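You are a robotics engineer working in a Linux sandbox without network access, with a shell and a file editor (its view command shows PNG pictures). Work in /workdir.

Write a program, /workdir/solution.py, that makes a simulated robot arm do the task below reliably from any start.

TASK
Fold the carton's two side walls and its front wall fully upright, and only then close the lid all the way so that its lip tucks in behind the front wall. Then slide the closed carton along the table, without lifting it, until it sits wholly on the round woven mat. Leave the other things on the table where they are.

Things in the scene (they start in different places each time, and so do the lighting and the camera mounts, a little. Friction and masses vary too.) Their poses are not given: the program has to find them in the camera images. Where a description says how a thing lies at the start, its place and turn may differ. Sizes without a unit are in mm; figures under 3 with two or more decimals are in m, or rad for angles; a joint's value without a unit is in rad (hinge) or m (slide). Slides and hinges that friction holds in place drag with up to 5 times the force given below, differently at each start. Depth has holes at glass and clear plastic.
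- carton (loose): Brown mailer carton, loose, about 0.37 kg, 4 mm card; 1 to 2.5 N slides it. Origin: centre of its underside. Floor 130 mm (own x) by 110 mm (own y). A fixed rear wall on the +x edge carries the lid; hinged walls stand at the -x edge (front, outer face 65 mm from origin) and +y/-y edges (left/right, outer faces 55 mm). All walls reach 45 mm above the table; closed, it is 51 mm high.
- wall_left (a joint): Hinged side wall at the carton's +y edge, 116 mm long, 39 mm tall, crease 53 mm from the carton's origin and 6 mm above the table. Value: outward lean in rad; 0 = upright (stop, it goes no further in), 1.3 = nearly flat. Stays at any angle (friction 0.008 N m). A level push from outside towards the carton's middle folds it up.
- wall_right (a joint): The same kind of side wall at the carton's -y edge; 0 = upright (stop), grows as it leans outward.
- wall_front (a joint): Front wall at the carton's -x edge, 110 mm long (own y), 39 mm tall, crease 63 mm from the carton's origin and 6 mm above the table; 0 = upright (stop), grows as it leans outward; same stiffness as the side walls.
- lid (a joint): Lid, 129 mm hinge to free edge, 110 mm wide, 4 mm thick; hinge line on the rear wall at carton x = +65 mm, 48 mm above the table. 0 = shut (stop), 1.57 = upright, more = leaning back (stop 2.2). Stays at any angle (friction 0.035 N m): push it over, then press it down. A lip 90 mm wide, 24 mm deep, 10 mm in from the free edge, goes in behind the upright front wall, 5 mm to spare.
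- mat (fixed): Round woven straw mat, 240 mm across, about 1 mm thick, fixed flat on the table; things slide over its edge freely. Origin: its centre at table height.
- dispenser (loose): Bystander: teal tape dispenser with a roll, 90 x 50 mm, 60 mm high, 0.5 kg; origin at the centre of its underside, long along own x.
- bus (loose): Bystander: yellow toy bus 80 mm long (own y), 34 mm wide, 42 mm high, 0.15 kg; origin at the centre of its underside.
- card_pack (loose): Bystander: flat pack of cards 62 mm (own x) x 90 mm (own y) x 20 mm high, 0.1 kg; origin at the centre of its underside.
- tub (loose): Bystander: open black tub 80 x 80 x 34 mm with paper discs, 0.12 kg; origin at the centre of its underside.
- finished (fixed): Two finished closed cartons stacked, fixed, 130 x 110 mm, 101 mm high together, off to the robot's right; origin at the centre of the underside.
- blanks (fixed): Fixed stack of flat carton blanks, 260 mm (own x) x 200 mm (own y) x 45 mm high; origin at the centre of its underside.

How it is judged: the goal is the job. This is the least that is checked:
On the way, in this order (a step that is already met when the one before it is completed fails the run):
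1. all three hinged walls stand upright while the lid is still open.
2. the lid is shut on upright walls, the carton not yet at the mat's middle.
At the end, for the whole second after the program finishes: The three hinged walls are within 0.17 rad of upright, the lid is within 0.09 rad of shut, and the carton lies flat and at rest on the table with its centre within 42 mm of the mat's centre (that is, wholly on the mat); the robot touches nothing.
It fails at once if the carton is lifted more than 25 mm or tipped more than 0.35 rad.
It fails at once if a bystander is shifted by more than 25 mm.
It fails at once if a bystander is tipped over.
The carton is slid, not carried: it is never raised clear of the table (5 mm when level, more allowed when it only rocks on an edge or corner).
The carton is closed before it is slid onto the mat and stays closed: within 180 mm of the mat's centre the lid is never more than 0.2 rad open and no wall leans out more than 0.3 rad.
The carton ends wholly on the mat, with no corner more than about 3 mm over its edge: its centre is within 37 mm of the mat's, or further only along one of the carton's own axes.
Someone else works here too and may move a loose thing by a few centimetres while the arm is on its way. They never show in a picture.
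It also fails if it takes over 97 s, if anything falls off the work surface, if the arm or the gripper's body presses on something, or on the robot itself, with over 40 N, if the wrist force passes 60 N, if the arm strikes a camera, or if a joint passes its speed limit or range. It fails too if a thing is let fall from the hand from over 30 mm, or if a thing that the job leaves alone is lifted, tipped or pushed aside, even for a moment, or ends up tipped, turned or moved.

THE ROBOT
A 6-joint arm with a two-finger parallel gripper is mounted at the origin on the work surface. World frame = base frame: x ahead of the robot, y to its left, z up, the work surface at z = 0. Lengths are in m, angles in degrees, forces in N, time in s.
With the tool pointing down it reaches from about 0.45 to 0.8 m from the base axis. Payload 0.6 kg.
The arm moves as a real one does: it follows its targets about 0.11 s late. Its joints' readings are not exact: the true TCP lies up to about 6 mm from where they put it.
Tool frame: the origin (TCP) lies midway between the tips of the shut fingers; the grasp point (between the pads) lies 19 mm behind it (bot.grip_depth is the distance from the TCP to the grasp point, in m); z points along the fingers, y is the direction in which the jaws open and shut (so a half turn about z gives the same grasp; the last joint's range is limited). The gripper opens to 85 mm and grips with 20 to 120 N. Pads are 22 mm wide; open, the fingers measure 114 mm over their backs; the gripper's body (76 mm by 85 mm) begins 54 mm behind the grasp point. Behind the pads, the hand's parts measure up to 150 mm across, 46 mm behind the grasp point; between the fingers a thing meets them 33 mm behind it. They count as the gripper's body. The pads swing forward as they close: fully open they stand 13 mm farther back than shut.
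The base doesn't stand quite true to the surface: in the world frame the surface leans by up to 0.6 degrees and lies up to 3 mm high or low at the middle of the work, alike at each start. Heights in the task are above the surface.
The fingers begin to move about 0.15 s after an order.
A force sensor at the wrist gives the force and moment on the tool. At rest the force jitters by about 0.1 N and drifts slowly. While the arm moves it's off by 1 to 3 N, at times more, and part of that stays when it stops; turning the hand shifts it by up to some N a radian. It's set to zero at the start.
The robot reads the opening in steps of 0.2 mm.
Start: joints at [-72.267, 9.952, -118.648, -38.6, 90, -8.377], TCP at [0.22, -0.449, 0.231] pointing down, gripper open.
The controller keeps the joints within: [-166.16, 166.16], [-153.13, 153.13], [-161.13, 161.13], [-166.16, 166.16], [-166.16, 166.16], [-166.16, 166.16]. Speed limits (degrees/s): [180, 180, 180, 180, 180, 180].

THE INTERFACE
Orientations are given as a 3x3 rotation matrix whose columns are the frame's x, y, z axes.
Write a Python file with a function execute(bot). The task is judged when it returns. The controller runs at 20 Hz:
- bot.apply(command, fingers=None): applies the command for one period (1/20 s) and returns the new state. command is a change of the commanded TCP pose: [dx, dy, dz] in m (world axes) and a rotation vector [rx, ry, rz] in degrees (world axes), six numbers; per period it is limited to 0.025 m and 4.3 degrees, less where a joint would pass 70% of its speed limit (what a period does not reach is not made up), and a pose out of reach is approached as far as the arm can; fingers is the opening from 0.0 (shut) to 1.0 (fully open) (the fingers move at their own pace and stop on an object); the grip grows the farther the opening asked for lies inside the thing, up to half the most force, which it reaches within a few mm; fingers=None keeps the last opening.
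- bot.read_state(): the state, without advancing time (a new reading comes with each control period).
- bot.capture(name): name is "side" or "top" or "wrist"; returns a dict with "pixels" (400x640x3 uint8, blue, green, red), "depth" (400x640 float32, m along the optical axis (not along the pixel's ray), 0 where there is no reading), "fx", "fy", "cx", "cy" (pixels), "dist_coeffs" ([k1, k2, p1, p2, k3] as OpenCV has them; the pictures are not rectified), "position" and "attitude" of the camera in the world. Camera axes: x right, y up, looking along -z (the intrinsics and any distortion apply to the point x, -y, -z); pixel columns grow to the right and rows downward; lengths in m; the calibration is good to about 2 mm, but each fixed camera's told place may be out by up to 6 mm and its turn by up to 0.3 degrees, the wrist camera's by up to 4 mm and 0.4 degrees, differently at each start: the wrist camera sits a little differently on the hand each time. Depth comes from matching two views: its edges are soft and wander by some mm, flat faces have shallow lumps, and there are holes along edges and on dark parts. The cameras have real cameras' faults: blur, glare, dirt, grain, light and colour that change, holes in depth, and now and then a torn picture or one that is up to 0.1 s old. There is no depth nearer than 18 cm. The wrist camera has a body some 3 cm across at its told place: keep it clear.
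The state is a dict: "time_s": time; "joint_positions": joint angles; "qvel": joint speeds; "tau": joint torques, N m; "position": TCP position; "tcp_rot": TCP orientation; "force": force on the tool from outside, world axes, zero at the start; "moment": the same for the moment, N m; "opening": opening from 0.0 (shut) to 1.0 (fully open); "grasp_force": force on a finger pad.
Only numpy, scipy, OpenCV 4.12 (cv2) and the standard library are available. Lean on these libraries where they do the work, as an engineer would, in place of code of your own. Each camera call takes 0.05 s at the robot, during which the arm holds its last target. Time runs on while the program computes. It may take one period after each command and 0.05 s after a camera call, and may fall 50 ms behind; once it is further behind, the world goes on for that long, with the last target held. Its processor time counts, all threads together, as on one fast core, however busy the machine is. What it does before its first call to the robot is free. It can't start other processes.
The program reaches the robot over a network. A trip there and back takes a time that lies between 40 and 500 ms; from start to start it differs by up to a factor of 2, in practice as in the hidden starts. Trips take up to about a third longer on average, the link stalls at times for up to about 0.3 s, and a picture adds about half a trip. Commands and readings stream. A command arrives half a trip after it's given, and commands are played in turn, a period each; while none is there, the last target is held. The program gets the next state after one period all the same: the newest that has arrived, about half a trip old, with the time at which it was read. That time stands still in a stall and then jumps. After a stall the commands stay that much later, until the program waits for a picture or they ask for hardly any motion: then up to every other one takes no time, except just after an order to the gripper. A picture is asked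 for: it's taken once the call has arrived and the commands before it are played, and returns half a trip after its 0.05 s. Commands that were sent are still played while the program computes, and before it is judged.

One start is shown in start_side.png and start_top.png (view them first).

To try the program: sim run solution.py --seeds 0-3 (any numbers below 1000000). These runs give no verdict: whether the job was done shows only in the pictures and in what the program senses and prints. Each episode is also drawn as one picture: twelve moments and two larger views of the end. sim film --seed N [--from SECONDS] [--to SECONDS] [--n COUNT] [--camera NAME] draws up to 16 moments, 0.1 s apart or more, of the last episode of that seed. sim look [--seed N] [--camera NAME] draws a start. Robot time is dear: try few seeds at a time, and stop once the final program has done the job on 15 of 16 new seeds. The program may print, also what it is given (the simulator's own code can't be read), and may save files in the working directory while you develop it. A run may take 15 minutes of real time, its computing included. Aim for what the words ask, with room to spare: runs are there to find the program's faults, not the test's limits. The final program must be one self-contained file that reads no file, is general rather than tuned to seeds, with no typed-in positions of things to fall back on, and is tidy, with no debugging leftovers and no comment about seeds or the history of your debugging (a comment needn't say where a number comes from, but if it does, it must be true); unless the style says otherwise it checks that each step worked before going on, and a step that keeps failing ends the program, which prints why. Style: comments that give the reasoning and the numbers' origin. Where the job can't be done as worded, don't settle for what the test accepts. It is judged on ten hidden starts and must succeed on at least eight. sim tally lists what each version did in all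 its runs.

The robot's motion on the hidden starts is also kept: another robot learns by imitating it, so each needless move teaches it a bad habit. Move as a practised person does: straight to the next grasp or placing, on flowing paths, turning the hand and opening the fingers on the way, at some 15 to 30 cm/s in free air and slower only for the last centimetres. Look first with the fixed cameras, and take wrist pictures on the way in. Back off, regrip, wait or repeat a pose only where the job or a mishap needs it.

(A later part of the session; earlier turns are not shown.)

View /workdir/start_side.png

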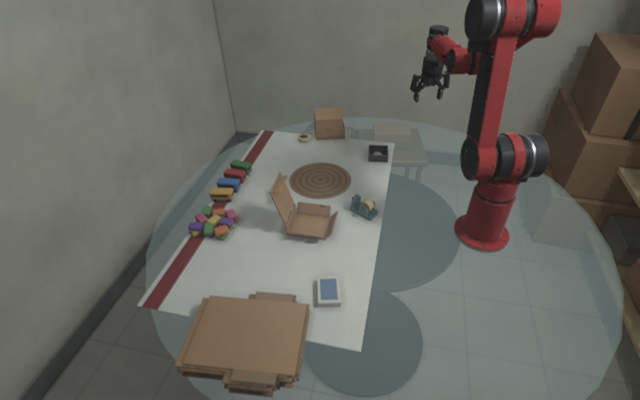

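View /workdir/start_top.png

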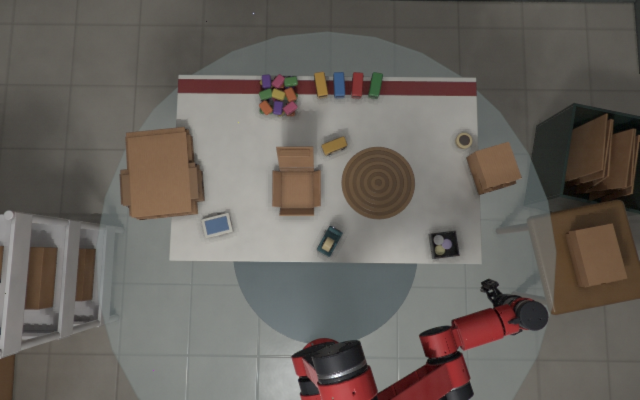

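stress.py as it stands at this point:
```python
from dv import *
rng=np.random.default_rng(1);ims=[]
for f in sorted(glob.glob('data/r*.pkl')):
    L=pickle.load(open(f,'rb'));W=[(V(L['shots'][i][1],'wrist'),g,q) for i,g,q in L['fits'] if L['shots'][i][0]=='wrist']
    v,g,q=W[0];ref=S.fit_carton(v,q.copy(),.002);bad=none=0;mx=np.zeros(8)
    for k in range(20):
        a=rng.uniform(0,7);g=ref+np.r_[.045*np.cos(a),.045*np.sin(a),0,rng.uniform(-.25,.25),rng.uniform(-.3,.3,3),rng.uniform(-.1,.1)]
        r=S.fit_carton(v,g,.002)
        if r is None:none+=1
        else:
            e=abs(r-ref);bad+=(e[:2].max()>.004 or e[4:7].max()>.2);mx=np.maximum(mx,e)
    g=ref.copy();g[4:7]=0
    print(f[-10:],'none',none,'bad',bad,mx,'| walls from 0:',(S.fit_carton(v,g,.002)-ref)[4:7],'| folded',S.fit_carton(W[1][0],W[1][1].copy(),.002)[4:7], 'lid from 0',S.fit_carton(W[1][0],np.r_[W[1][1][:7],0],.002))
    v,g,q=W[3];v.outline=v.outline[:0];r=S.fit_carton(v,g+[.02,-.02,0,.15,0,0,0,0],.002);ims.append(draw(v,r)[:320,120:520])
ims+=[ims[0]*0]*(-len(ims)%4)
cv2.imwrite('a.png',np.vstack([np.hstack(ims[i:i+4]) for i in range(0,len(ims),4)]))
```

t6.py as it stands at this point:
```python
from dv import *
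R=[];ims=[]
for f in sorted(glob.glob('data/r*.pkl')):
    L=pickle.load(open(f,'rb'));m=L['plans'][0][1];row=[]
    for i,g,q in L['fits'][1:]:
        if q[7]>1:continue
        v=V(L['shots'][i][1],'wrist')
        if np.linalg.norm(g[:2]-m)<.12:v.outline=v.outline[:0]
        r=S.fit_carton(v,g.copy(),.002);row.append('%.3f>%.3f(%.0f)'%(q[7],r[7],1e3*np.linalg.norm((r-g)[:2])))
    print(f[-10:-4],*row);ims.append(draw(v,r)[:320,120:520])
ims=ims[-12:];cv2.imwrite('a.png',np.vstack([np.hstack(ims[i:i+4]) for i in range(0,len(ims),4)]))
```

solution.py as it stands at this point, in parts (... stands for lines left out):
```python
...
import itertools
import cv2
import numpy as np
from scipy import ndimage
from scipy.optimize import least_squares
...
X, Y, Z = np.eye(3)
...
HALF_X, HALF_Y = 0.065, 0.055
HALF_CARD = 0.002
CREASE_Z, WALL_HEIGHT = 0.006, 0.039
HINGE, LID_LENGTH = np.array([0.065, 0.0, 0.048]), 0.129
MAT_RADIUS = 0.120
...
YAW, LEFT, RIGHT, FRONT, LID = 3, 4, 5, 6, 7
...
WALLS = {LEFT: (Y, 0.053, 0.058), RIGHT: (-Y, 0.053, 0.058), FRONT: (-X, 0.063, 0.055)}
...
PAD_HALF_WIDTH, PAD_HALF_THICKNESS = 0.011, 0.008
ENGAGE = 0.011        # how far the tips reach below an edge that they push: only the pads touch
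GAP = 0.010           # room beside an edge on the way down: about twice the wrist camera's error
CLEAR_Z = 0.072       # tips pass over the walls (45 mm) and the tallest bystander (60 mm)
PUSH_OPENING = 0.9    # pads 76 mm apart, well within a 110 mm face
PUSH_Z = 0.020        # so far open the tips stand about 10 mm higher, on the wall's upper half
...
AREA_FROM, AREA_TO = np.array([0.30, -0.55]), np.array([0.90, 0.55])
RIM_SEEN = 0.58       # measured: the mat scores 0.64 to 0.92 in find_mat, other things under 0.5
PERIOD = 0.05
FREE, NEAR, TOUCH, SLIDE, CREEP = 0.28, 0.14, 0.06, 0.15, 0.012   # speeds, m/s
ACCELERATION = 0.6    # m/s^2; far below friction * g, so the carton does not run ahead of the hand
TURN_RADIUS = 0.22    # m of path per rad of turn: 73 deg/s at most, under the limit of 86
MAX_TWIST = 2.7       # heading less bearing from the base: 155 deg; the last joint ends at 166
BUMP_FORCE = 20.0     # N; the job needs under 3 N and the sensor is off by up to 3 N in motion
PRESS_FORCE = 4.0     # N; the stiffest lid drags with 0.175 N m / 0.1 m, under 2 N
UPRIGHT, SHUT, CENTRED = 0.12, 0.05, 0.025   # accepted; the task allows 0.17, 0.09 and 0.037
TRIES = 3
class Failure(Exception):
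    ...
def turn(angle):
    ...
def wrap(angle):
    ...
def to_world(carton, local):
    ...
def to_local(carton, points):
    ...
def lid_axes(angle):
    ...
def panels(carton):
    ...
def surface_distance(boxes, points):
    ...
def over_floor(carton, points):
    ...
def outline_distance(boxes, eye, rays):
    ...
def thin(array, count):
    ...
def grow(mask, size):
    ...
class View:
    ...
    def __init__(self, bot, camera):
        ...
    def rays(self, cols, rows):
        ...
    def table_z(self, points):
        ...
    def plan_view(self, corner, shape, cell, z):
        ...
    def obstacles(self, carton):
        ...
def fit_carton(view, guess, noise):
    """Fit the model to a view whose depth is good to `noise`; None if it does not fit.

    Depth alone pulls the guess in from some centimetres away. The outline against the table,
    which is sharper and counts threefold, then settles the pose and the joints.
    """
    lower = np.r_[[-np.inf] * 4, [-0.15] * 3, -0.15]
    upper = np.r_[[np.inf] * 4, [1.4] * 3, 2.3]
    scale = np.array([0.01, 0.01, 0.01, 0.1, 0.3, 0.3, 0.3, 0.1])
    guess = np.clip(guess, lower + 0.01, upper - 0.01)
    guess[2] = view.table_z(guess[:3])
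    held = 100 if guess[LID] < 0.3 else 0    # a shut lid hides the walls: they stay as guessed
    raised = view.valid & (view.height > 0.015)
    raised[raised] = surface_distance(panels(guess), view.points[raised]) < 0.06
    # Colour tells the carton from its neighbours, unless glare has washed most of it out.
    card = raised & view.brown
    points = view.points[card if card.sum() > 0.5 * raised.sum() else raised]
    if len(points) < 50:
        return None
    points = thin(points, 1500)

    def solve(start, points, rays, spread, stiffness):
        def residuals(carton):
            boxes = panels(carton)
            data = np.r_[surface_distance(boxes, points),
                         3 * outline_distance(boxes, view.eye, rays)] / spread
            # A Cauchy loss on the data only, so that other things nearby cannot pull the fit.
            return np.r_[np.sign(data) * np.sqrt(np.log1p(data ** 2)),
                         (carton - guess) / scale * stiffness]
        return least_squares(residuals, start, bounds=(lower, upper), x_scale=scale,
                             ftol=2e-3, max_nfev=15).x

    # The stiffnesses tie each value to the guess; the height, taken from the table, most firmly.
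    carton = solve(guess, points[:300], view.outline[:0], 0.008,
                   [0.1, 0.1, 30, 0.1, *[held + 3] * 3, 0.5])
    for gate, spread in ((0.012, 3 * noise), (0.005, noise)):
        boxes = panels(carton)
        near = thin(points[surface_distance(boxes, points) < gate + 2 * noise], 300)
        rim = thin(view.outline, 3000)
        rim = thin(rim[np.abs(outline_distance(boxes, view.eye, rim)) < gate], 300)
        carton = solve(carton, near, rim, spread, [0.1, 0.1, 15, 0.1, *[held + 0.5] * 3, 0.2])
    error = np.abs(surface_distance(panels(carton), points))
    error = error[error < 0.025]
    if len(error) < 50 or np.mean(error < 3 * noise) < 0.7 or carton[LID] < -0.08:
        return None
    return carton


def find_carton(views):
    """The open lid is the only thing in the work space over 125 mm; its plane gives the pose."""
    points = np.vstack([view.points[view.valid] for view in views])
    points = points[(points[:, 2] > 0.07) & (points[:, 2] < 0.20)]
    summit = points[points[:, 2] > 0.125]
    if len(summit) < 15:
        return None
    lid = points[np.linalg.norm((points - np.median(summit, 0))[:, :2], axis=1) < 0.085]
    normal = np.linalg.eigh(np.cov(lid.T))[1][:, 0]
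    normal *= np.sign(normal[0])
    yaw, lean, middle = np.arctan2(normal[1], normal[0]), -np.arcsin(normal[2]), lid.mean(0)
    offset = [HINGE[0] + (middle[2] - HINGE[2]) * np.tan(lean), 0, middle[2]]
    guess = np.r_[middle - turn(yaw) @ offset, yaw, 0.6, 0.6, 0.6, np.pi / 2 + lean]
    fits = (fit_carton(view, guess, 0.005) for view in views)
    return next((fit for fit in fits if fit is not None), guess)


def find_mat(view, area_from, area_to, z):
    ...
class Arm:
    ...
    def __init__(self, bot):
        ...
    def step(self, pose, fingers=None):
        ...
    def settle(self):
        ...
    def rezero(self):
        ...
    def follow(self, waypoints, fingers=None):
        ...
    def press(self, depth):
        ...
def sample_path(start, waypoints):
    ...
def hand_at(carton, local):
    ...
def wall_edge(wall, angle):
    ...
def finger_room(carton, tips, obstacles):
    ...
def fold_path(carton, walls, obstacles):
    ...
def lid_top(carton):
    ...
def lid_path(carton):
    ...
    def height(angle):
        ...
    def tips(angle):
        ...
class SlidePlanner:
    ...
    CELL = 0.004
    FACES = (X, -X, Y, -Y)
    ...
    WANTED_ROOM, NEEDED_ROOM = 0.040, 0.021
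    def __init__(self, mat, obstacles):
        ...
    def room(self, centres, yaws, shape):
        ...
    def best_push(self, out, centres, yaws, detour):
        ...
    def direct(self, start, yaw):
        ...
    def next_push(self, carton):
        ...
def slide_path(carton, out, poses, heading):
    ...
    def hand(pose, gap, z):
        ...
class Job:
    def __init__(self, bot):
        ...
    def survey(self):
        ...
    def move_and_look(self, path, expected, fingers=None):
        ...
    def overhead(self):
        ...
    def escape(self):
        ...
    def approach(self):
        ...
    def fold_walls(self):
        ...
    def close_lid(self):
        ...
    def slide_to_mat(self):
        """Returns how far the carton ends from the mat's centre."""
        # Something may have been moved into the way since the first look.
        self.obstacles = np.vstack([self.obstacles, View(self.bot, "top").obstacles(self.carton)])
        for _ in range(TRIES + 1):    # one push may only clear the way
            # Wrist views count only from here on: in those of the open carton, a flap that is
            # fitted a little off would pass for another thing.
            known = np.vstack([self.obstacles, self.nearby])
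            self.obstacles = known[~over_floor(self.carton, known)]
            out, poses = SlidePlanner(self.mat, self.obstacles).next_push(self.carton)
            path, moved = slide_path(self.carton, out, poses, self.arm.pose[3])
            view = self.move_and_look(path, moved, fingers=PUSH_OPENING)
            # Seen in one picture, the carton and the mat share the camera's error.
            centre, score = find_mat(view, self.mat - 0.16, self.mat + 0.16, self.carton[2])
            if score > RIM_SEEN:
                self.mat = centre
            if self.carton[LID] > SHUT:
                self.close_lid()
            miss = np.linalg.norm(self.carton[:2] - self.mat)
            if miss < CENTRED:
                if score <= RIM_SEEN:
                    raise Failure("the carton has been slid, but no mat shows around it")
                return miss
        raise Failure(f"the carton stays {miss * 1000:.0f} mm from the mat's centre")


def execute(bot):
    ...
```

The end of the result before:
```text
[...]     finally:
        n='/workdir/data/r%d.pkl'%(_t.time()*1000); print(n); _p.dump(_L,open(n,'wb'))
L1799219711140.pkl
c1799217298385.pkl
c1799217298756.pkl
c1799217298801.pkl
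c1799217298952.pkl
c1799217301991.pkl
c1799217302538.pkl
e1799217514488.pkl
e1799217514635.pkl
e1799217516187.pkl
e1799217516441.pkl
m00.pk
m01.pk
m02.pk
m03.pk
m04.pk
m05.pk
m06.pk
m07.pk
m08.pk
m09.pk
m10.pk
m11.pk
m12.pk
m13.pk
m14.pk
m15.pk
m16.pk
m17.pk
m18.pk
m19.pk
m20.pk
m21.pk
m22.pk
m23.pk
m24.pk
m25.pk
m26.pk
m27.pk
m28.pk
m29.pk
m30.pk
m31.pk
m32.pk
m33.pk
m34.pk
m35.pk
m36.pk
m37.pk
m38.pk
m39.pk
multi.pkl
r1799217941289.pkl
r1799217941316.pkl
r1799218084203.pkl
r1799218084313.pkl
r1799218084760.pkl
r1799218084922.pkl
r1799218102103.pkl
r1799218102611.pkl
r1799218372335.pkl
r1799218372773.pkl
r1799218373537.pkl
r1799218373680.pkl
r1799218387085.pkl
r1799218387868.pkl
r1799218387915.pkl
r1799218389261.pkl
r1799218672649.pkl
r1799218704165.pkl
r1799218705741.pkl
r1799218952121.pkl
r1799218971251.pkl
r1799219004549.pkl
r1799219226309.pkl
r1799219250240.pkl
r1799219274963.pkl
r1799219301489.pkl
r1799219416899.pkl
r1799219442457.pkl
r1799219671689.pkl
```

```bash
cd /workdir && cat dv.py; cat > t11.py <<'E'
from dv import *
import time
c,g,m,o0,o=pickle.load(open('data/multi.pkl','rb'));sh=[x for f in sorted(glob.glob('data/m*.pk'))[:3] for x in pickle.load(open(f,'rb'))];g[7]=0
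s=[s for n,s in sh if n=='wrist'][0]
v=V(s,'wrist');t=time.time();q=S.fit_carton(v,g.copy(),.002);print(time.time()-t,q,c)
im=s['pixels'].astype(np.float32)[::3,::3];w=np.log((im[...,2]+12)/(im[...,0]+12));r=np.log((im[...,2]+12)/(im[...,1]+12))
ra=v.valid&(v.height>.015);d=np.full(ra.shape,1.);d[ra]=S.surface_distance(S.panels(c),v.points[ra])
for nm,k in(('table',v.valid&(abs(v.height)<.004)&~v.brown),('card',ra&(d<.004)),('bus',ra&v.brown&(d>.02)&(d<.06))):print(nm,k.sum(),np.percentile(w[k],[5,50,95]),np.percentile(r[k],[5,50,95]))
cv2.imwrite('a.png',draw(v,q))
E
OMP_NUM_THREADS=1 python3 t11.py
```

View /workdir/a.png

```text
import numpy as np,cv2,pickle,glob,time
import solution as S
np.set_printoptions(precision=3,suppress=True,linewidth=170)
class B:
    def __init__(s,c):s.c=c
    def capture(s,n):return s.c
def V(c,n):
    v=S.View(B(c),n);v.shot=c;return v
def proj(c,P):
    L=(P-c['position'])@c['attitude']*[1,-1,-1]
    K=np.array([[c['fx'],0,c['cx']],[0,c['fy'],c['cy']],[0,0,1]])
    return cv2.projectPoints(L,np.zeros(3),np.zeros(3),K,c['dist_coeffs'])[0][:,0]
def draw(v,q,k=1,mat=None,obs=None):
    c=v.shot;im=cv2.resize(c['pixels'],None,fx=k,fy=k)
    px=lambda P:(proj(c,P)+.5)*k-.5
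    def dots(P,col):
        if len(P):
            for u,w in np.round(px(P)).astype(int):
                if 0<=u<im.shape[1] and 0<=w<im.shape[0]:im[w,u]=col
    if obs is not None:dots(obs,(255,0,255))
    if q is not None:
      for o,A,h in zip(*S.panels(q)):
        for s in(-1,1):
            P=np.array([o+(h*[i,j,s])@A for i,j in((1,1),(1,-1),(-1,-1),(-1,1))])
            cv2.polylines(im,[(px(P)*16).astype(np.int32)],True,(0,255,0),1,cv2.LINE_AA,4)
    dots(v.eye+v.outline*.2,(255,0,0))
    if mat is not None:
        a=np.linspace(0,6.283,200);dots(np.c_[mat[0]+.12*np.cos(a),mat[1]+.12*np.sin(a),0*a],(0,0,255))
    return im
0.04020404815673828 [ 0.629  0.011 -0.003 -0.809 -0.014  0.017  0.041  0.   ] [ 0.613  0.023 -0.003 -0.434 -0.014  0.02   0.041  0.009]
table 14628 [0.061 0.085 0.178] [0.036 0.047 0.102]
card 4327 [0.846 1.024 1.526] [0.395 0.461 0.601]
bus 495 [0.486 0.825 2.179] [0.21  0.274 0.623]
```

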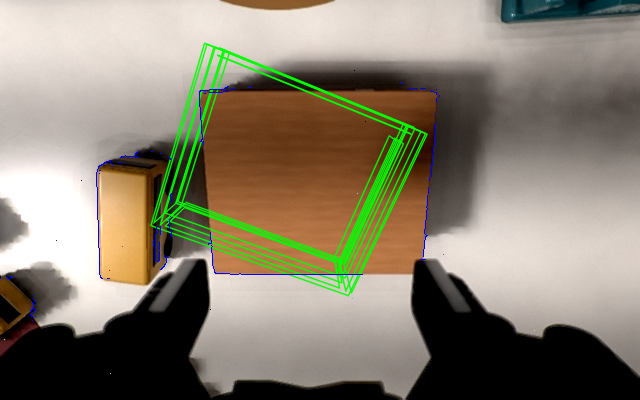

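```bash
cd /workdir && cp solution.py v3pre.py && python3 - <<'E'
s=open('solution.py').read()
s=s.replace('''    held = 100 if guess[LID] < 0.3 else 0    # a shut lid hides the walls: they stay as guessed
''','''    shut = guess[LID] < 0.3
    held = 100 if shut else 0    # a shut lid hides the walls: they stay as guessed
''')
s=s.replace('''    points = thin(points, 1500)

    def solve(start, points, rays, spread, stiffness):
        def residuals(carton):
            boxes = panels(carton)
            data = np.r_[surface_distance(boxes, points),
                         3 * outline_distance(boxes, view.eye, rays)] / spread
''','''    points = thin(points, 1500)
    # A flat lid alone would let the model slide or turn onto a neighbour of the same height. But
    # no table shows through a shut carton, so rays that reach the table must miss the model.
    bare = view.points[view.valid & (view.height < 0.008) & shut]
    bare = thin(bare[np.linalg.norm(bare - guess[:3], axis=1) < 0.15], 500) - view.eye

    def solve(start, points, rays, spread, stiffness):
        def residuals(carton):
            boxes = panels(carton)
            data = np.r_[surface_distance(boxes, points),
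                         np.minimum(outline_distance(boxes, view.eye, bare), 0),
                         3 * outline_distance(boxes, view.eye, rays)] / spread
''')
s=s.replace('''    if len(error) < 50 or np.mean(error < 3 * noise) < 0.7 or carton[LID] < -0.08:
        return None
    return carton
''','''    covered = np.sum(outline_distance(panels(carton), view.eye, bare) < -0.006)
    if len(error) < 50 or np.mean(error < 3 * noise) < 0.7 or covered > 5 or carton[LID] < -0.08:
        return None
    return carton
''')
open('solution.py','w').write(s)
E
cat > t12.py <<'E'
from dv import *
c,g,m,o0,o=pickle.load(open('data/multi.pkl','rb'));sh=[x for f in sorted(glob.glob('data/m*.pk')) for x in pickle.load(open(f,'rb'))];g[7]=0
rng=np.random.default_rng(0)
for mode in('plain','perturbed','noline'):
  E=[];no=0;t=0
  for n,s in sh:
    if n!='wrist':continue
    v=V(s,n);gg=g.copy()
    if mode!='plain':a=rng.uniform(0,7);gg+=np.r_[.035*np.cos(a),.035*np.sin(a),0,rng.uniform(-.25,.25),0,0,0,0]
    if mode=='noline':v.outline=v.outline[:0]
    t-=time.time();q=S.fit_carton(v,gg,.002);t+=time.time()
    if q is None:no+=1
    else:E.append(abs(q-c)[[0,1,3,7]])
  print(mode,'none',no,'max',np.max(E,0),'med',np.median(E,0),'t',t/40)
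E
export OMP_NUM_THREADS=1; python3 t12.py; python3 t6.py
```

```text
plain none 0 max [0.01  0.005 0.321 0.009] med [0.    0.    0.001 0.001] t 0.04791226387023926
perturbed none 0 max [0.    0.    0.002 0.002] med [0.    0.    0.001 0.001] t 0.05837698578834534
noline none 2 max [0.002 0.003 0.029 0.006] med [0.    0.001 0.011 0.003] t 0.05691985487937927
941289 0.002>0.002(3) 0.006>0.007(4)
941316 -0.003>-0.001(3) -0.004>-0.001(5)
084203 0.001>-0.000(2) 0.002>0.005(4)
084313 0.002>0.004(3) 0.003>0.003(3)
084760 0.004>0.005(2) 0.007>0.007(6)
084922 0.011>0.010(2) 0.002>-0.000(2)
102103 0.002>0.003(2) 0.003>0.004(1)
102611 -0.004>-0.003(3) -0.000>0.000(3)
372335 0.010>0.009(3) 0.009>0.011(3)
372773 0.001>0.005(3) 0.006>0.005(4)
373537 0.002>0.006(3) 0.001>0.002(6)
373680 0.008>0.012(3) 0.007>0.007(5)
387085 0.011>0.010(2) 0.004>0.004(3)
387868 0.006>0.007(3) 0.008>0.008(3)
387915 0.000>0.004(3) 0.005>0.005(2)
389261 0.001>0.001(2) -0.001>-0.001(3)
672649 0.009>0.012(2) 0.009>0.009(8)
704165 0.268>0.268(4) 0.011>0.012(1) 0.003>0.003(2) 0.004>0.004(9)
705741 0.295>0.295(3) 0.000>0.002(1) 0.003>0.003(4) 0.003>0.001(7)
952121 0.002>0.002(2) 0.004>0.004(6)
971251 0.002>0.002(2) 0.005>0.002(6)
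004549 0.000>0.000(3) 0.004>0.004(4)
226309 0.002>0.003(3) -0.009>-0.005(1) 0.004>0.004(7)
250240 0.002>0.002(3) 0.025>0.024(4) 0.003>0.002(3)
274963 0.002>0.002(2) 0.041>0.011(4) 0.041>0.000(2)
301489 0.010>0.009(2) 0.018>0.016(6) -0.004>-0.004(4)
416899 0.006>0.006(2) 0.036>0.010(6) 0.051>0.009(5) 0.007>0.007(1)
442457 0.004>0.004(3) -0.004>-0.005(0) 0.006>0.005(6)
671689 0.009>0.009(2) 0.005>0.005(0)
```

```bash
cd /workdir && cat > t13.py <<'E'
from dv import *
c,g,m,o0,o=pickle.load(open('data/multi.pkl','rb'));sh=[x for f in sorted(glob.glob('data/m*.pk')) for x in pickle.load(open(f,'rb'))];g[7]=0
ims=[]
for k,(n,s) in enumerate(sh):
    if n!='wrist':continue
    v=V(s,n);q=S.fit_carton(v,g.copy(),.002)
    if abs(q-c)[3]>.02:
        bare=v.points[v.valid&(v.height<.008)];bare=bare[np.linalg.norm(bare-g[:3],axis=1)<.15];n0=len(bare);bare=S.thin(bare,500)-v.eye
        d=S.outline_distance(S.panels(q),v.eye,bare)
        print(k,q-c,n0,[(d<-x).sum() for x in(0,.002,.004,.006)]);ims.append(draw(v,q));ims.append(cv2.applyColorMap(np.uint8(np.clip((s['depth']-.15)*2000,0,255)),2))
cv2.imwrite('a.png',np.hstack(ims[:2]))
E
OMP_NUM_THREADS=1 python3 t13.py
```

View /workdir/a.png

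```text
1 [ 0.01  -0.005  0.001 -0.321 -0.    -0.004  0.002 -0.009] 7101 [np.int64(19), np.int64(12), np.int64(8), np.int64(4)]
```

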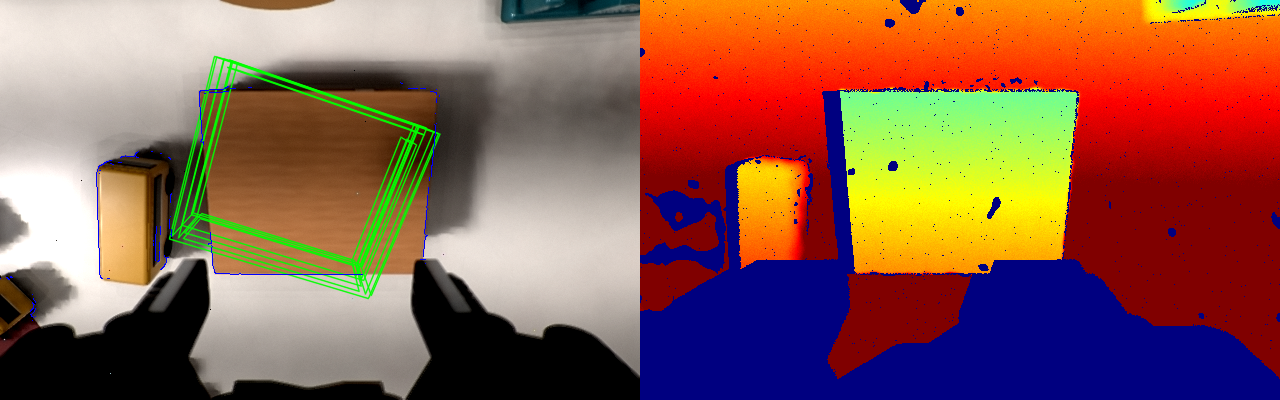

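```bash
cd /workdir && python3 - <<'E'
s=open('solution.py').read()
old=s[s.index("    bare = thin(bare[np.linalg"):s.index("    # The stiffnesses tie")]
new='''    bare = thin(bare[np.linalg.norm(bare - guess[:3], axis=1) < 0.15], 3000) - view.eye

    def solve(start, points, rays, spread, stiffness):
        def residuals(change):
            carton = start + change * scale
            boxes = panels(carton)
            data = np.r_[surface_distance(boxes, points),
                         np.minimum(outline_distance(boxes, view.eye, bare[:500]), 0),
                         3 * outline_distance(boxes, view.eye, rays)] / spread
            # A Cauchy loss on the data only, so that other things nearby cannot pull the fit.
            return np.r_[np.sign(data) * np.sqrt(np.log1p(data ** 2)),
                         (carton - guess) / scale * stiffness]
        # Starting from zero change, the solver's first step is one `scale` long at most.
        bounds = (np.array([lower, upper]) - start) / scale
        return start + scale * least_squares(residuals, np.zeros(8), bounds=bounds, method="dogbox",
                                             ftol=2e-3, max_nfev=15).x

'''
s=s.replace(old,new)
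s=s.replace("covered > 5","covered > 12")
open('solution.py','w').write(s)
E
export OMP_NUM_THREADS=1; python3 t12.py; python3 stress.py > s_dog.txt; sed -i 's/ method="dogbox",//' solution.py; python3 t12.py;  python3 stress.py > s_trf.txt; sed 's/import solution/import v3pre/' dv.py > dvo.py; sed 's/from dv /from dvo /' stress.py > so.py; python3 so.py > s_old.txt; for f in s_old s_dog s_trf; do echo $f; awk '{n+=$3;b+=$5}END{print n,b}' $f.txt; done; cat s_trf.txt | cut -c1-200
```

```text
plain none 1 max [0.    0.    0.002 0.002] med [0.    0.    0.001 0.001] t 0.04133718013763428
perturbed none 0 max [0.    0.    0.002 0.002] med [0.    0.    0.001 0.001] t 0.05574313402175903
noline none 2 max [0.002 0.003 0.029 0.006] med [0.    0.001 0.012 0.003] t 0.07072092890739441
plain none 1 max [0.    0.    0.002 0.002] med [0.    0.    0.001 0.001] t 0.05222589373588562
perturbed none 0 max [0.    0.    0.002 0.002] med [0.    0.    0.001 0.001] t 0.07359134554862976
noline none 1 max [0.002 0.003 0.029 0.006] med [0.    0.001 0.011 0.003] t 0.07112934589385986
s_old
2 2
s_dog
0 0
s_trf
0 2
941289.pkl none 0 bad 0 [0.    0.    0.    0.    0.001 0.003 0.003 0.003] | walls from 0: [-0. -0. -0.] | folded [-0.008  0.025  0.016] lid from 0 None
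941316.pkl none 0 bad 0 [0.    0.    0.    0.001 0.009 0.001 0.138 0.005] | walls from 0: [ 0.003 -0.001 -0.009] | folded [-0.032  0.05   0.048] lid from 0 None
084203.pkl none 0 bad 0 [0.    0.    0.    0.    0.133 0.001 0.003 0.001] | walls from 0: [ 0.127 -0.     0.001] | folded [-0.01  -0.017  0.023] lid from 0 None
084313.pkl none 0 bad 0 [0.    0.    0.    0.    0.005 0.    0.001 0.001] | walls from 0: [-0. -0. -0.] | folded [-0.013  0.018  0.021] lid from 0 None
084760.pkl none 0 bad 0 [0.    0.    0.001 0.    0.04  0.001 0.009 0.006] | walls from 0: [-0.001 -0.    -0.   ] | folded [-0.004  0.049  0.024] lid from 0 None
084922.pkl none 0 bad 2 [0.    0.001 0.001 0.001 0.268 0.012 0.013 0.08 ] | walls from 0: [-0.303 -0.003 -0.001] | folded [-0.013  0.018  0.031] lid from 0 None
102103.pkl none 0 bad 0 [0.    0.    0.001 0.003 0.011 0.008 0.005 0.102] | walls from 0: [-0.008  0.007 -0.001] | folded [-0.019  0.019  0.02 ] lid from 0 None
102611.pkl none 0 bad 0 [0.    0.    0.    0.002 0.007 0.008 0.011 0.078] | walls from 0: [-0.003 -0.001 -0.005] | folded [-0.003  0.031  0.024] lid from 0 None
372335.pkl none 0 bad 0 [0.    0.    0.    0.    0.009 0.001 0.003 0.002] | walls from 0: [-0.001 -0.    -0.   ] | folded [-0.027  0.028  0.035] lid from 0 None
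372773.pkl none 0 bad 0 [0.    0.    0.    0.    0.004 0.001 0.001 0.004] | walls from 0: [-0. -0. -0.] | folded [-0.011  0.031  0.033] lid from 0 None
373537.pkl none 0 bad 0 [0.    0.    0.    0.    0.015 0.003 0.001 0.002] | walls from 0: [-0. -0. -0.] | folded [-0.009 -0.049  0.017] lid from 0 None
373680.pkl none 0 bad 0 [0.    0.    0.    0.    0.008 0.001 0.006 0.004] | walls from 0: [-0.001  0.001  0.002] | folded [-0.004  0.024  0.019] lid from 0 None
387085.pkl none 0 bad 0 [0.    0.    0.001 0.    0.064 0.002 0.011 0.01 ] | walls from 0: [-0.003 -0.    -0.001] | folded [ 0.06  -0.028  0.029] lid from 0 None
387868.pkl none 0 bad 0 [0.    0.    0.001 0.    0.03  0.012 0.002 0.005] | walls from 0: [ 0.003 -0.001  0.   ] | folded [-0.003 -0.019  0.037] lid from 0 None
387915.pkl none 0 bad 0 [0.001 0.    0.002 0.002 0.044 0.009 0.017 0.075] | walls from 0: [0.002 0.    0.003] | folded [-0.012 -0.013  0.045] lid from 0 None
389261.pkl none 0 bad 0 [0.    0.    0.    0.    0.009 0.    0.001 0.002] | walls from 0: [-0. -0. -0.] | folded [-0.02   0.038  0.027] lid from 0 None
672649.pkl none 0 bad 0 [0.    0.    0.    0.    0.011 0.002 0.005 0.003] | walls from 0: [-0. -0. -0.] | folded [-0.033  0.046  0.028] lid from 0 None
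704165.pkl none 0 bad 0 [0.001 0.    0.002 0.001 0.043 0.012 0.02  0.075] | walls from 0: [-0.001  0.002  0.003] | folded [-0.014  0.619  0.013] lid from 0 None
705741.pkl none 0 bad 0 [0.    0.    0.    0.    0.006 0.002 0.002 0.002] | walls from 0: [-0.002  0.    -0.   ] | folded [0.614 0.044 0.002] lid from 0 None
952121.pkl none 0 bad 0 [0.    0.    0.001 0.    0.038 0.006 0.007 0.009] | walls from 0: [-0.002  0.    -0.   ] | folded [-0.021  0.046  0.032] lid from 0 None
971251.pkl none 0 bad 0 [0.    0.    0.    0.    0.003 0.001 0.002 0.003] | walls from 0: [-0. -0. -0.] | folded [-0.017  0.026  0.041] lid from 0 None
004549.pkl none 0 bad 0 [0.001 0.    0.001 0.004 0.016 0.023 0.029 0.046] | walls from 0: [ 0.  0. -0.] | folded [-0.019 -0.007  0.058] lid from 0 None
226309.pkl none 0 bad 0 [0.001 0.001 0.001 0.004 0.021 0.02  0.023 0.052] | walls from 0: [-0.002  0.001  0.001] | folded [-0.012  0.035  0.057] lid from 0 None
250240.pkl none 0 bad 0 [0.    0.    0.    0.    0.002 0.001 0.001 0.001] | walls from 0: [-0. -0. -0.] | folded [-0.014  0.024  0.013] lid from 0 None
274963.pkl none 0 bad 0 [0.    0.    0.001 0.    0.024 0.012 0.004 0.003] | walls from 0: [-0. -0. -0.] | folded [-0.02   0.013  0.031] lid from 0 None
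301489.pkl none 0 bad 0 [0.    0.    0.    0.001 0.011 0.001 0.003 0.006] | walls from 0: [-0.001  0.    -0.   ] | folded [-0.018 -0.015  0.027] lid from 0 None
416899.pkl none 0 bad 0 [0.    0.    0.001 0.    0.045 0.018 0.008 0.003] | walls from 0: [-0. -0. -0.] | folded [-0.016  0.006  0.042] lid from 0 None
442457.pkl none 0 bad 0 [0.001 0.001 0.001 0.003 0.026 0.029 0.027 0.049] | walls from 0: [-0. -0. -0.] | folded [-0.005  0.016  0.061] lid from 0 None
671689.pkl none 0 bad 0 [0.    0.    0.    0.    0.004 0.013 0.003 0.003] | walls from 0: [ 0.    -0.001 -0.   ] | folded [-0.014  0.017  0.042] lid from 0 None
```

```bash
cd /workdir && python3 - <<'E'
s=open('solution.py').read()
s=s.replace("bounds=bounds,\n","bounds=bounds, method=\"dogbox\",\n")
open('solution.py','w').write(s)
E
sed 's/covered > 12/(print(covered,len(bare),round(np.mean(error<3*noise),2),end=" | ") if len(bare) else 0)/' solution.py > sp.py; sed 's/import solution/import sp/' dv.py > dvo.py; for f in t12 t6; do sed 's/from dv /from dvo /' $f.py > so.py; OMP_NUM_THREADS=1 python3 so.py; done
```

```text
40 3000 0.9 | 0 3000 1.0 | 0 3000 1.0 | 0 3000 1.0 | 0 3000 1.0 | 0 3000 1.0 | 0 3000 1.0 | 0 3000 1.0 | 0 3000 1.0 | 0 3000 1.0 | 0 3000 1.0 | 0 3000 1.0 | 0 3000 1.0 | 0 3000 1.0 | 0 3000 1.0 | 0 3000 1.0 | 0 3000 1.0 | 0 3000 1.0 | 0 3000 1.0 | 0 3000 1.0 | 0 3000 1.0 | 0 3000 1.0 | 0 3000 1.0 | 0 3000 1.0 | 0 3000 1.0 | 0 3000 1.0 | 0 3000 1.0 | 0 3000 1.0 | 0 3000 1.0 | 0 3000 1.0 | 0 3000 1.0 | 0 3000 1.0 | 0 3000 1.0 | 0 3000 1.0 | 0 3000 1.0 | 0 3000 1.0 | 0 3000 1.0 | 0 3000 1.0 | 0 3000 1.0 | 0 3000 1.0 | plain none 0 max [0.01  0.005 0.313 0.01 ] med [0.    0.    0.001 0.001] t 0.05026122331619263
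0 3000 1.0 | 0 3000 1.0 | 0 3000 1.0 | 0 3000 1.0 | 0 3000 1.0 | 0 3000 1.0 | 0 3000 1.0 | 0 3000 1.0 | 0 3000 1.0 | 0 3000 1.0 | 0 3000 1.0 | 0 3000 1.0 | 0 3000 1.0 | 0 3000 1.0 | 0 3000 1.0 | 0 3000 1.0 | 0 3000 1.0 | 0 3000 1.0 | 0 3000 1.0 | 0 3000 1.0 | 0 3000 1.0 | 0 3000 1.0 | 0 3000 1.0 | 0 3000 1.0 | 0 3000 1.0 | 0 3000 1.0 | 0 3000 1.0 | 0 3000 0.99 | 0 3000 1.0 | 0 3000 1.0 | 0 3000 1.0 | 0 3000 1.0 | 0 3000 1.0 | 0 3000 1.0 | 0 3000 1.0 | 0 3000 1.0 | 0 3000 1.0 | 0 3000 1.0 | 0 3000 1.0 | 0 3000 1.0 | perturbed none 0 max [0.    0.    0.002 0.002] med [0.    0.    0.001 0.001] t 0.06667239665985107
0 3000 1.0 | 0 3000 1.0 | 0 3000 1.0 | 0 3000 1.0 | 0 3000 1.0 | 0 3000 1.0 | 0 3000 1.0 | 0 3000 1.0 | 109 3000 0.87 | 0 3000 1.0 | 0 3000 1.0 | 0 3000 1.0 | 0 3000 1.0 | 0 3000 1.0 | 0 3000 1.0 | 0 3000 1.0 | 0 3000 1.0 | 0 3000 1.0 | 0 3000 1.0 | 0 3000 1.0 | 0 3000 1.0 | 0 3000 1.0 | 0 3000 1.0 | 0 3000 1.0 | 0 3000 1.0 | 0 3000 1.0 | 0 3000 1.0 | 0 3000 1.0 | 0 3000 1.0 | 0 3000 1.0 | 0 3000 1.0 | 0 3000 1.0 | 0 3000 1.0 | 128 3000 0.82 | 0 3000 1.0 | 0 3000 1.0 | 0 3000 1.0 | 0 3000 1.0 | 0 3000 1.0 | 0 3000 1.0 | noline none 0 max [0.014 0.003 0.68  0.006] med [0.001 0.001 0.013 0.003] t 0.06824077367782592
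0 3000 1.0 | 0 3000 1.0 | 941289 0.002>0.002(3) 0.006>0.007(4)
0 3000 1.0 | 0 3000 1.0 | 941316 -0.003>-0.001(3) -0.004>-0.001(5)
0 3000 1.0 | 0 3000 1.0 | 084203 0.001>-0.000(2) 0.002>0.005(4)
0 3000 1.0 | 0 3000 1.0 | 084313 0.002>0.004(3) 0.003>0.003(3)
0 3000 1.0 | 0 3000 1.0 | 084760 0.004>0.005(2) 0.007>0.007(6)
0 3000 1.0 | 0 3000 1.0 | 084922 0.011>0.010(2) 0.002>-0.000(2)
0 3000 1.0 | 0 3000 1.0 | 102103 0.002>0.003(2) 0.003>0.004(1)
0 3000 1.0 | 0 3000 1.0 | 102611 -0.004>-0.003(3) -0.000>0.000(3)
0 3000 1.0 | 0 3000 1.0 | 372335 0.010>0.009(3) 0.009>0.011(3)
0 3000 1.0 | 0 3000 0.99 | 372773 0.001>0.005(3) 0.006>0.005(4)
0 3000 1.0 | 0 3000 1.0 | 373537 0.002>0.006(3) 0.001>0.002(6)
0 3000 1.0 | 0 3000 1.0 | 373680 0.008>0.012(3) 0.007>0.007(5)
0 3000 1.0 | 0 3000 1.0 | 387085 0.011>0.010(2) 0.004>0.004(3)
0 3000 1.0 | 0 3000 1.0 | 387868 0.006>0.007(3) 0.008>0.008(3)
0 3000 1.0 | 0 3000 1.0 | 387915 0.000>0.004(3) 0.005>0.005(2)
0 3000 1.0 | 0 3000 1.0 | 389261 0.001>0.001(2) -0.001>-0.001(3)
0 3000 1.0 | 0 3000 1.0 | 672649 0.009>0.012(2) 0.009>0.009(8)
0 3000 0.99 | 0 3000 1.0 | 0 3000 1.0 | 0 3000 1.0 | 704165 0.268>0.300(4) 0.011>0.012(1) 0.003>0.003(2) 0.004>0.004(9)
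0 3000 1.0 | 0 3000 1.0 | 0 3000 1.0 | 0 3000 1.0 | 705741 0.295>0.295(3) 0.000>0.002(1) 0.003>0.003(4) 0.003>0.001(7)
0 3000 1.0 | 0 3000 1.0 | 952121 0.002>0.002(2) 0.004>0.004(6)
0 3000 1.0 | 0 3000 1.0 | 971251 0.002>0.002(2) 0.005>0.002(6)
0 3000 1.0 | 0 3000 1.0 | 004549 0.000>0.000(3) 0.004>0.004(4)
0 3000 1.0 | 0 3000 1.0 | 0 3000 1.0 | 226309 0.002>0.003(3) -0.009>-0.005(1) 0.004>0.004(7)
0 3000 1.0 | 0 3000 1.0 | 0 3000 1.0 | 250240 0.002>0.002(3) 0.025>0.024(4) 0.003>0.002(3)
0 3000 1.0 | 0 3000 1.0 | 0 3000 1.0 | 274963 0.002>0.002(2) 0.041>0.011(4) 0.041>0.000(2)
0 3000 1.0 | 0 3000 1.0 | 0 3000 1.0 | 301489 0.010>0.009(2) 0.018>0.016(6) -0.004>-0.004(4)
0 3000 1.0 | 0 3000 1.0 | 0 3000 1.0 | 0 3000 1.0 | 416899 0.006>0.006(2) 0.036>0.010(6) 0.051>0.009(5) 0.007>0.007(1)
0 3000 1.0 | 0 3000 1.0 | 0 3000 1.0 | 442457 0.004>0.004(3) -0.004>-0.005(0) 0.006>0.005(6)
0 3000 1.0 | 0 3000 1.0 | 671689 0.009>0.009(2) 0.005>0.005(0)
```

```bash
cd /workdir && python3 - <<'E'
s=open('solution.py').read()
a=s.index("    # Colour tells the carton from");b=s.index("    def solve(start")
s=s[:a]+'''    if shut and raised.any():    # it is one large patch then; much smaller ones are neighbours
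        patches = ndimage.label(raised)[0]
        sizes = np.bincount(patches[raised])
        raised &= sizes[patches] > 0.3 * sizes.max()
    # Colour tells the carton from most neighbours, unless glare has washed most of it out.
    card = raised & view.brown
    points = view.points[card if card.sum() > 0.5 * raised.sum() else raised]
    if len(points) < 50:
        return None
    points = thin(points, 1500)
    # No table shows through a shut carton, so rays that reach the table must miss the model.
    bare = view.points[view.valid & (view.height < 0.008)]
    bare = thin(bare[np.linalg.norm(bare - guess[:3], axis=1) < 0.15], 3000) - view.eye
    missing = bare[:500 if shut else 0]

'''+s[b:]
s=s.replace("view.eye, bare[:500])","view.eye, missing)")
a=s.index("    covered = np.sum(");b=s.index("def find_carton")
s=s[:a]+'''    if len(error) < 50 or np.mean(error < 3 * noise) < 0.7 or carton[LID] < -0.08:
        return None
    # Measured on shut cartons: good fits cover none of the table's rays, bad ones 40 or more.
    covered = np.sum(outline_distance(panels(carton), view.eye, bare) < -0.006)
    return None if carton[LID] < 0.3 and covered > 12 else carton


'''+s[b:]
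s=s.replace('''            # Wrist views count only from here on: in those of the open carton, a flap that is
            # fitted a little off would pass for another thing.
''','''            # Wrist views count only from here on: in those of the open carton, a flap that is
            # fitted a little off could pass for another thing.
''')
open('solution.py','w').write(s)
E
export OMP_NUM_THREADS=1; python3 t12.py; python3 t6.py; python3 stress.py > s.txt;  awk '{n+=$3;b+=$5}END{print n,b}' s.txt; sed 's/import v2/import solution as v2/' t10.py > so.py; python3 so.py; awk 'length>108' solution.py
cat > t14.py <<'E'
from dv import *
import v3pre
for f in sorted(glob.glob('data/r*.pkl')):
    L=pickle.load(open(f,'rb'));row=[]
    vs=[V(s[1],s[0]) for s in L['shots'][:2]];a=S.find_carton(vs);b=v3pre.find_carton(vs)
    w=[q for i,g,q in L['fits'] if L['shots'][i][0]=='wrist'][0]
    print(f[-10:],(a-b),'| wall err new',(a-w)[4:],'old',(b-w)[4:])
E
python3 t14.py
```

```text
plain none 0 max [0.    0.    0.002 0.003] med [0.    0.    0.001 0.001] t 0.04857202172279358
perturbed none 0 max [0.    0.    0.002 0.003] med [0.    0.    0.001 0.001] t 0.06127938032150269
noline none 0 max [0.002 0.002 0.04  0.005] med [0.001 0.001 0.007 0.003] t 0.06201593279838562
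941289 0.002>0.002(3) 0.006>0.007(4)
941316 -0.003>-0.001(3) -0.004>-0.001(6)
084203 0.001>-0.000(2) 0.002>0.005(4)
084313 0.002>0.004(3) 0.003>0.003(3)
084760 0.004>0.006(2) 0.007>0.008(6)
084922 0.011>0.010(2) 0.002>0.003(1)
102103 0.002>0.003(2) 0.003>0.004(1)
102611 -0.004>-0.002(3) -0.000>0.000(3)
372335 0.010>0.009(3) 0.009>0.009(4)
372773 0.001>0.005(3) 0.006>0.007(4)
373537 0.002>0.005(3) 0.001>0.002(6)
373680 0.008>0.012(3) 0.007>0.007(5)
387085 0.011>0.010(2) 0.004>0.004(3)
387868 0.006>0.007(3) 0.008>0.007(3)
387915 0.000>0.005(3) 0.005>0.004(2)
389261 0.001>0.001(2) -0.001>-0.001(3)
672649 0.009>0.012(2) 0.009>0.009(8)
704165 0.268>0.269(4) 0.011>0.011(1) 0.003>0.006(2) 0.004>0.005(9)
705741 0.295>0.295(3) 0.000>0.002(1) 0.003>0.004(4) 0.003>0.001(9)
952121 0.002>0.002(2) 0.004>0.004(6)
971251 0.002>0.002(2) 0.005>0.007(6)
004549 0.000>0.000(3) 0.004>0.004(4)
226309 0.002>0.004(3) -0.009>-0.005(1) 0.004>0.004(6)
250240 0.002>0.002(3) 0.025>0.024(4) 0.003>0.002(3)
274963 0.002>0.002(2) 0.041>0.011(4) 0.041>0.000(2)
301489 0.010>0.009(2) 0.018>0.016(6) -0.004>-0.004(4)
416899 0.006>0.006(2) 0.036>0.010(6) 0.051>0.009(5) 0.007>0.010(1)
442457 0.004>0.005(3) -0.004>-0.005(0) 0.006>0.005(6)
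671689 0.009>0.010(2) 0.005>0.006(1)
0 0
941289.pkl [ 0. -0. -0. -0.  0. -0.  0.  0.] | wall err new [-0.054 -0.046 -0.104 -0.005] old [-0.054 -0.045 -0.104 -0.005]
941316.pkl [-0. -0. -0.  0.  0. -0.  0.  0.] | wall err new [0.048 0.018 0.311 0.043] old [0.048 0.018 0.311 0.043]
084203.pkl [ 0.     0.    -0.    -0.001 -0.003  0.004  0.002 -0.001] | wall err new [ 0.02  -0.032 -0.072 -0.011] old [ 0.023 -0.036 -0.074 -0.011]
084313.pkl [-0.  0. -0. -0. -0.  0. -0.  0.] | wall err new [ 0.069 -0.03  -0.046 -0.027] old [ 0.069 -0.03  -0.046 -0.027]
084760.pkl [ 0.     0.    -0.    -0.    -0.001  0.001  0.001 -0.   ] | wall err new [-0.023 -0.076 -0.04  -0.03 ] old [-0.021 -0.077 -0.041 -0.03 ]
084922.pkl [-0.  0.  0. -0. -0. -0.  0. -0.] | wall err new [-0.041 -0.009 -0.074 -0.004] old [-0.041 -0.009 -0.074 -0.004]
102103.pkl [ 0. -0.  0. -0.  0. -0. -0. -0.] | wall err new [ 0.046 -0.046 -0.09  -0.028] old [ 0.046 -0.046 -0.09  -0.028]
102611.pkl [ 0.     0.     0.     0.001 -0.004  0.003  0.002 -0.   ] | wall err new [ 0.024 -0.05  -0.088 -0.003] old [ 0.028 -0.053 -0.09  -0.002]
372335.pkl [ 0. -0. -0.  0.  0. -0.  0. -0.] | wall err new [ 0.056 -0.026 -0.068 -0.022] old [ 0.056 -0.026 -0.069 -0.022]
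372773.pkl [-0.     0.    -0.     0.    -0.001  0.001 -0.003  0.001] | wall err new [-0.043 -0.085 -0.082 -0.01 ] old [-0.042 -0.086 -0.079 -0.011]
373537.pkl [-0.  0. -0. -0. -0. -0. -0.  0.] | wall err new [ 0.095 -0.079 -0.028 -0.023] old [ 0.095 -0.079 -0.028 -0.024]
373680.pkl [-0. -0.  0.  0.  0. -0. -0.  0.] | wall err new [ 0.059 -0.058 -0.121 -0.016] old [ 0.059 -0.058 -0.121 -0.016]
387085.pkl [-0.    -0.     0.     0.     0.001 -0.001  0.     0.   ] | wall err new [ 0.05  -0.077 -0.099 -0.007] old [ 0.048 -0.075 -0.099 -0.007]
387868.pkl [-0.  0. -0.  0. -0.  0. -0.  0.] | wall err new [-0.035 -0.036 -0.039 -0.028] old [-0.035 -0.037 -0.039 -0.029]
387915.pkl [-0. -0. -0.  0.  0. -0. -0.  0.] | wall err new [-0.049 -0.05  -0.07  -0.009] old [-0.049 -0.05  -0.07  -0.009]
389261.pkl [-0.     0.     0.    -0.001 -0.006  0.004 -0.003  0.001] | wall err new [ 0.025 -0.031 -0.104 -0.023] old [ 0.032 -0.035 -0.101 -0.023]
672649.pkl [ 0. -0. -0.  0.  0. -0.  0. -0.] | wall err new [ 0.076 -0.028 -0.066 -0.025] old [ 0.076 -0.028 -0.066 -0.025]
704165.pkl [-0. -0. -0.  0.  0. -0. -0.  0.] | wall err new [-0.053 -0.05  -0.069 -0.01 ] old [-0.053 -0.05  -0.069 -0.01 ]
705741.pkl [-0.     0.     0.    -0.001 -0.006  0.004 -0.003  0.001] | wall err new [ 0.026 -0.029 -0.1   -0.023] old [ 0.032 -0.033 -0.098 -0.023]
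952121.pkl [-0.     0.     0.    -0.     0.    -0.    -0.001  0.   ] | wall err new [ 0.02  -0.048 -0.106 -0.014] old [ 0.02  -0.048 -0.105 -0.014]
971251.pkl [ 0.    -0.001  0.     0.001  0.029 -0.027  0.004 -0.004] | wall err new [ 0.244  0.14  -0.021 -0.06 ] old [ 0.216  0.167 -0.025 -0.056]
004549.pkl [-0.  0.  0. -0. -0.  0. -0.  0.] | wall err new [-0.004 -0.02  -0.146 -0.042] old [-0.004 -0.02  -0.145 -0.042]
226309.pkl [-0.  0.  0. -0. -0.  0. -0.  0.] | wall err new [-0.008 -0.022 -0.143 -0.037] old [-0.008 -0.022 -0.143 -0.037]
250240.pkl [ 0.    -0.001  0.     0.001  0.029 -0.027  0.004 -0.004] | wall err new [ 0.24   0.14  -0.021 -0.06 ] old [ 0.212  0.167 -0.026 -0.056]
274963.pkl [-0.  0. -0.  0. -0.  0. -0.  0.] | wall err new [-0.004 -0.045 -0.037 -0.031] old [-0.004 -0.045 -0.037 -0.031]
301489.pkl [ 0. -0. -0.  0.  0. -0.  0. -0.] | wall err new [ 0.057 -0.024 -0.068 -0.017] old [ 0.057 -0.024 -0.068 -0.017]
416899.pkl [-0.  0. -0.  0. -0.  0. -0.  0.] | wall err new [ 0.023 -0.059 -0.031 -0.036] old [ 0.023 -0.059 -0.031 -0.036]
442457.pkl [-0.  0.  0. -0. -0.  0. -0.  0.] | wall err new [-0.006 -0.023 -0.149 -0.04 ] old [-0.006 -0.023 -0.148 -0.04 ]
671689.pkl [ 0.  0.  0. -0. -0.  0. -0. -0.] | wall err new [ 0.032 -0.066 -0.057 -0.048] old [ 0.032 -0.066 -0.057 -0.048]
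```

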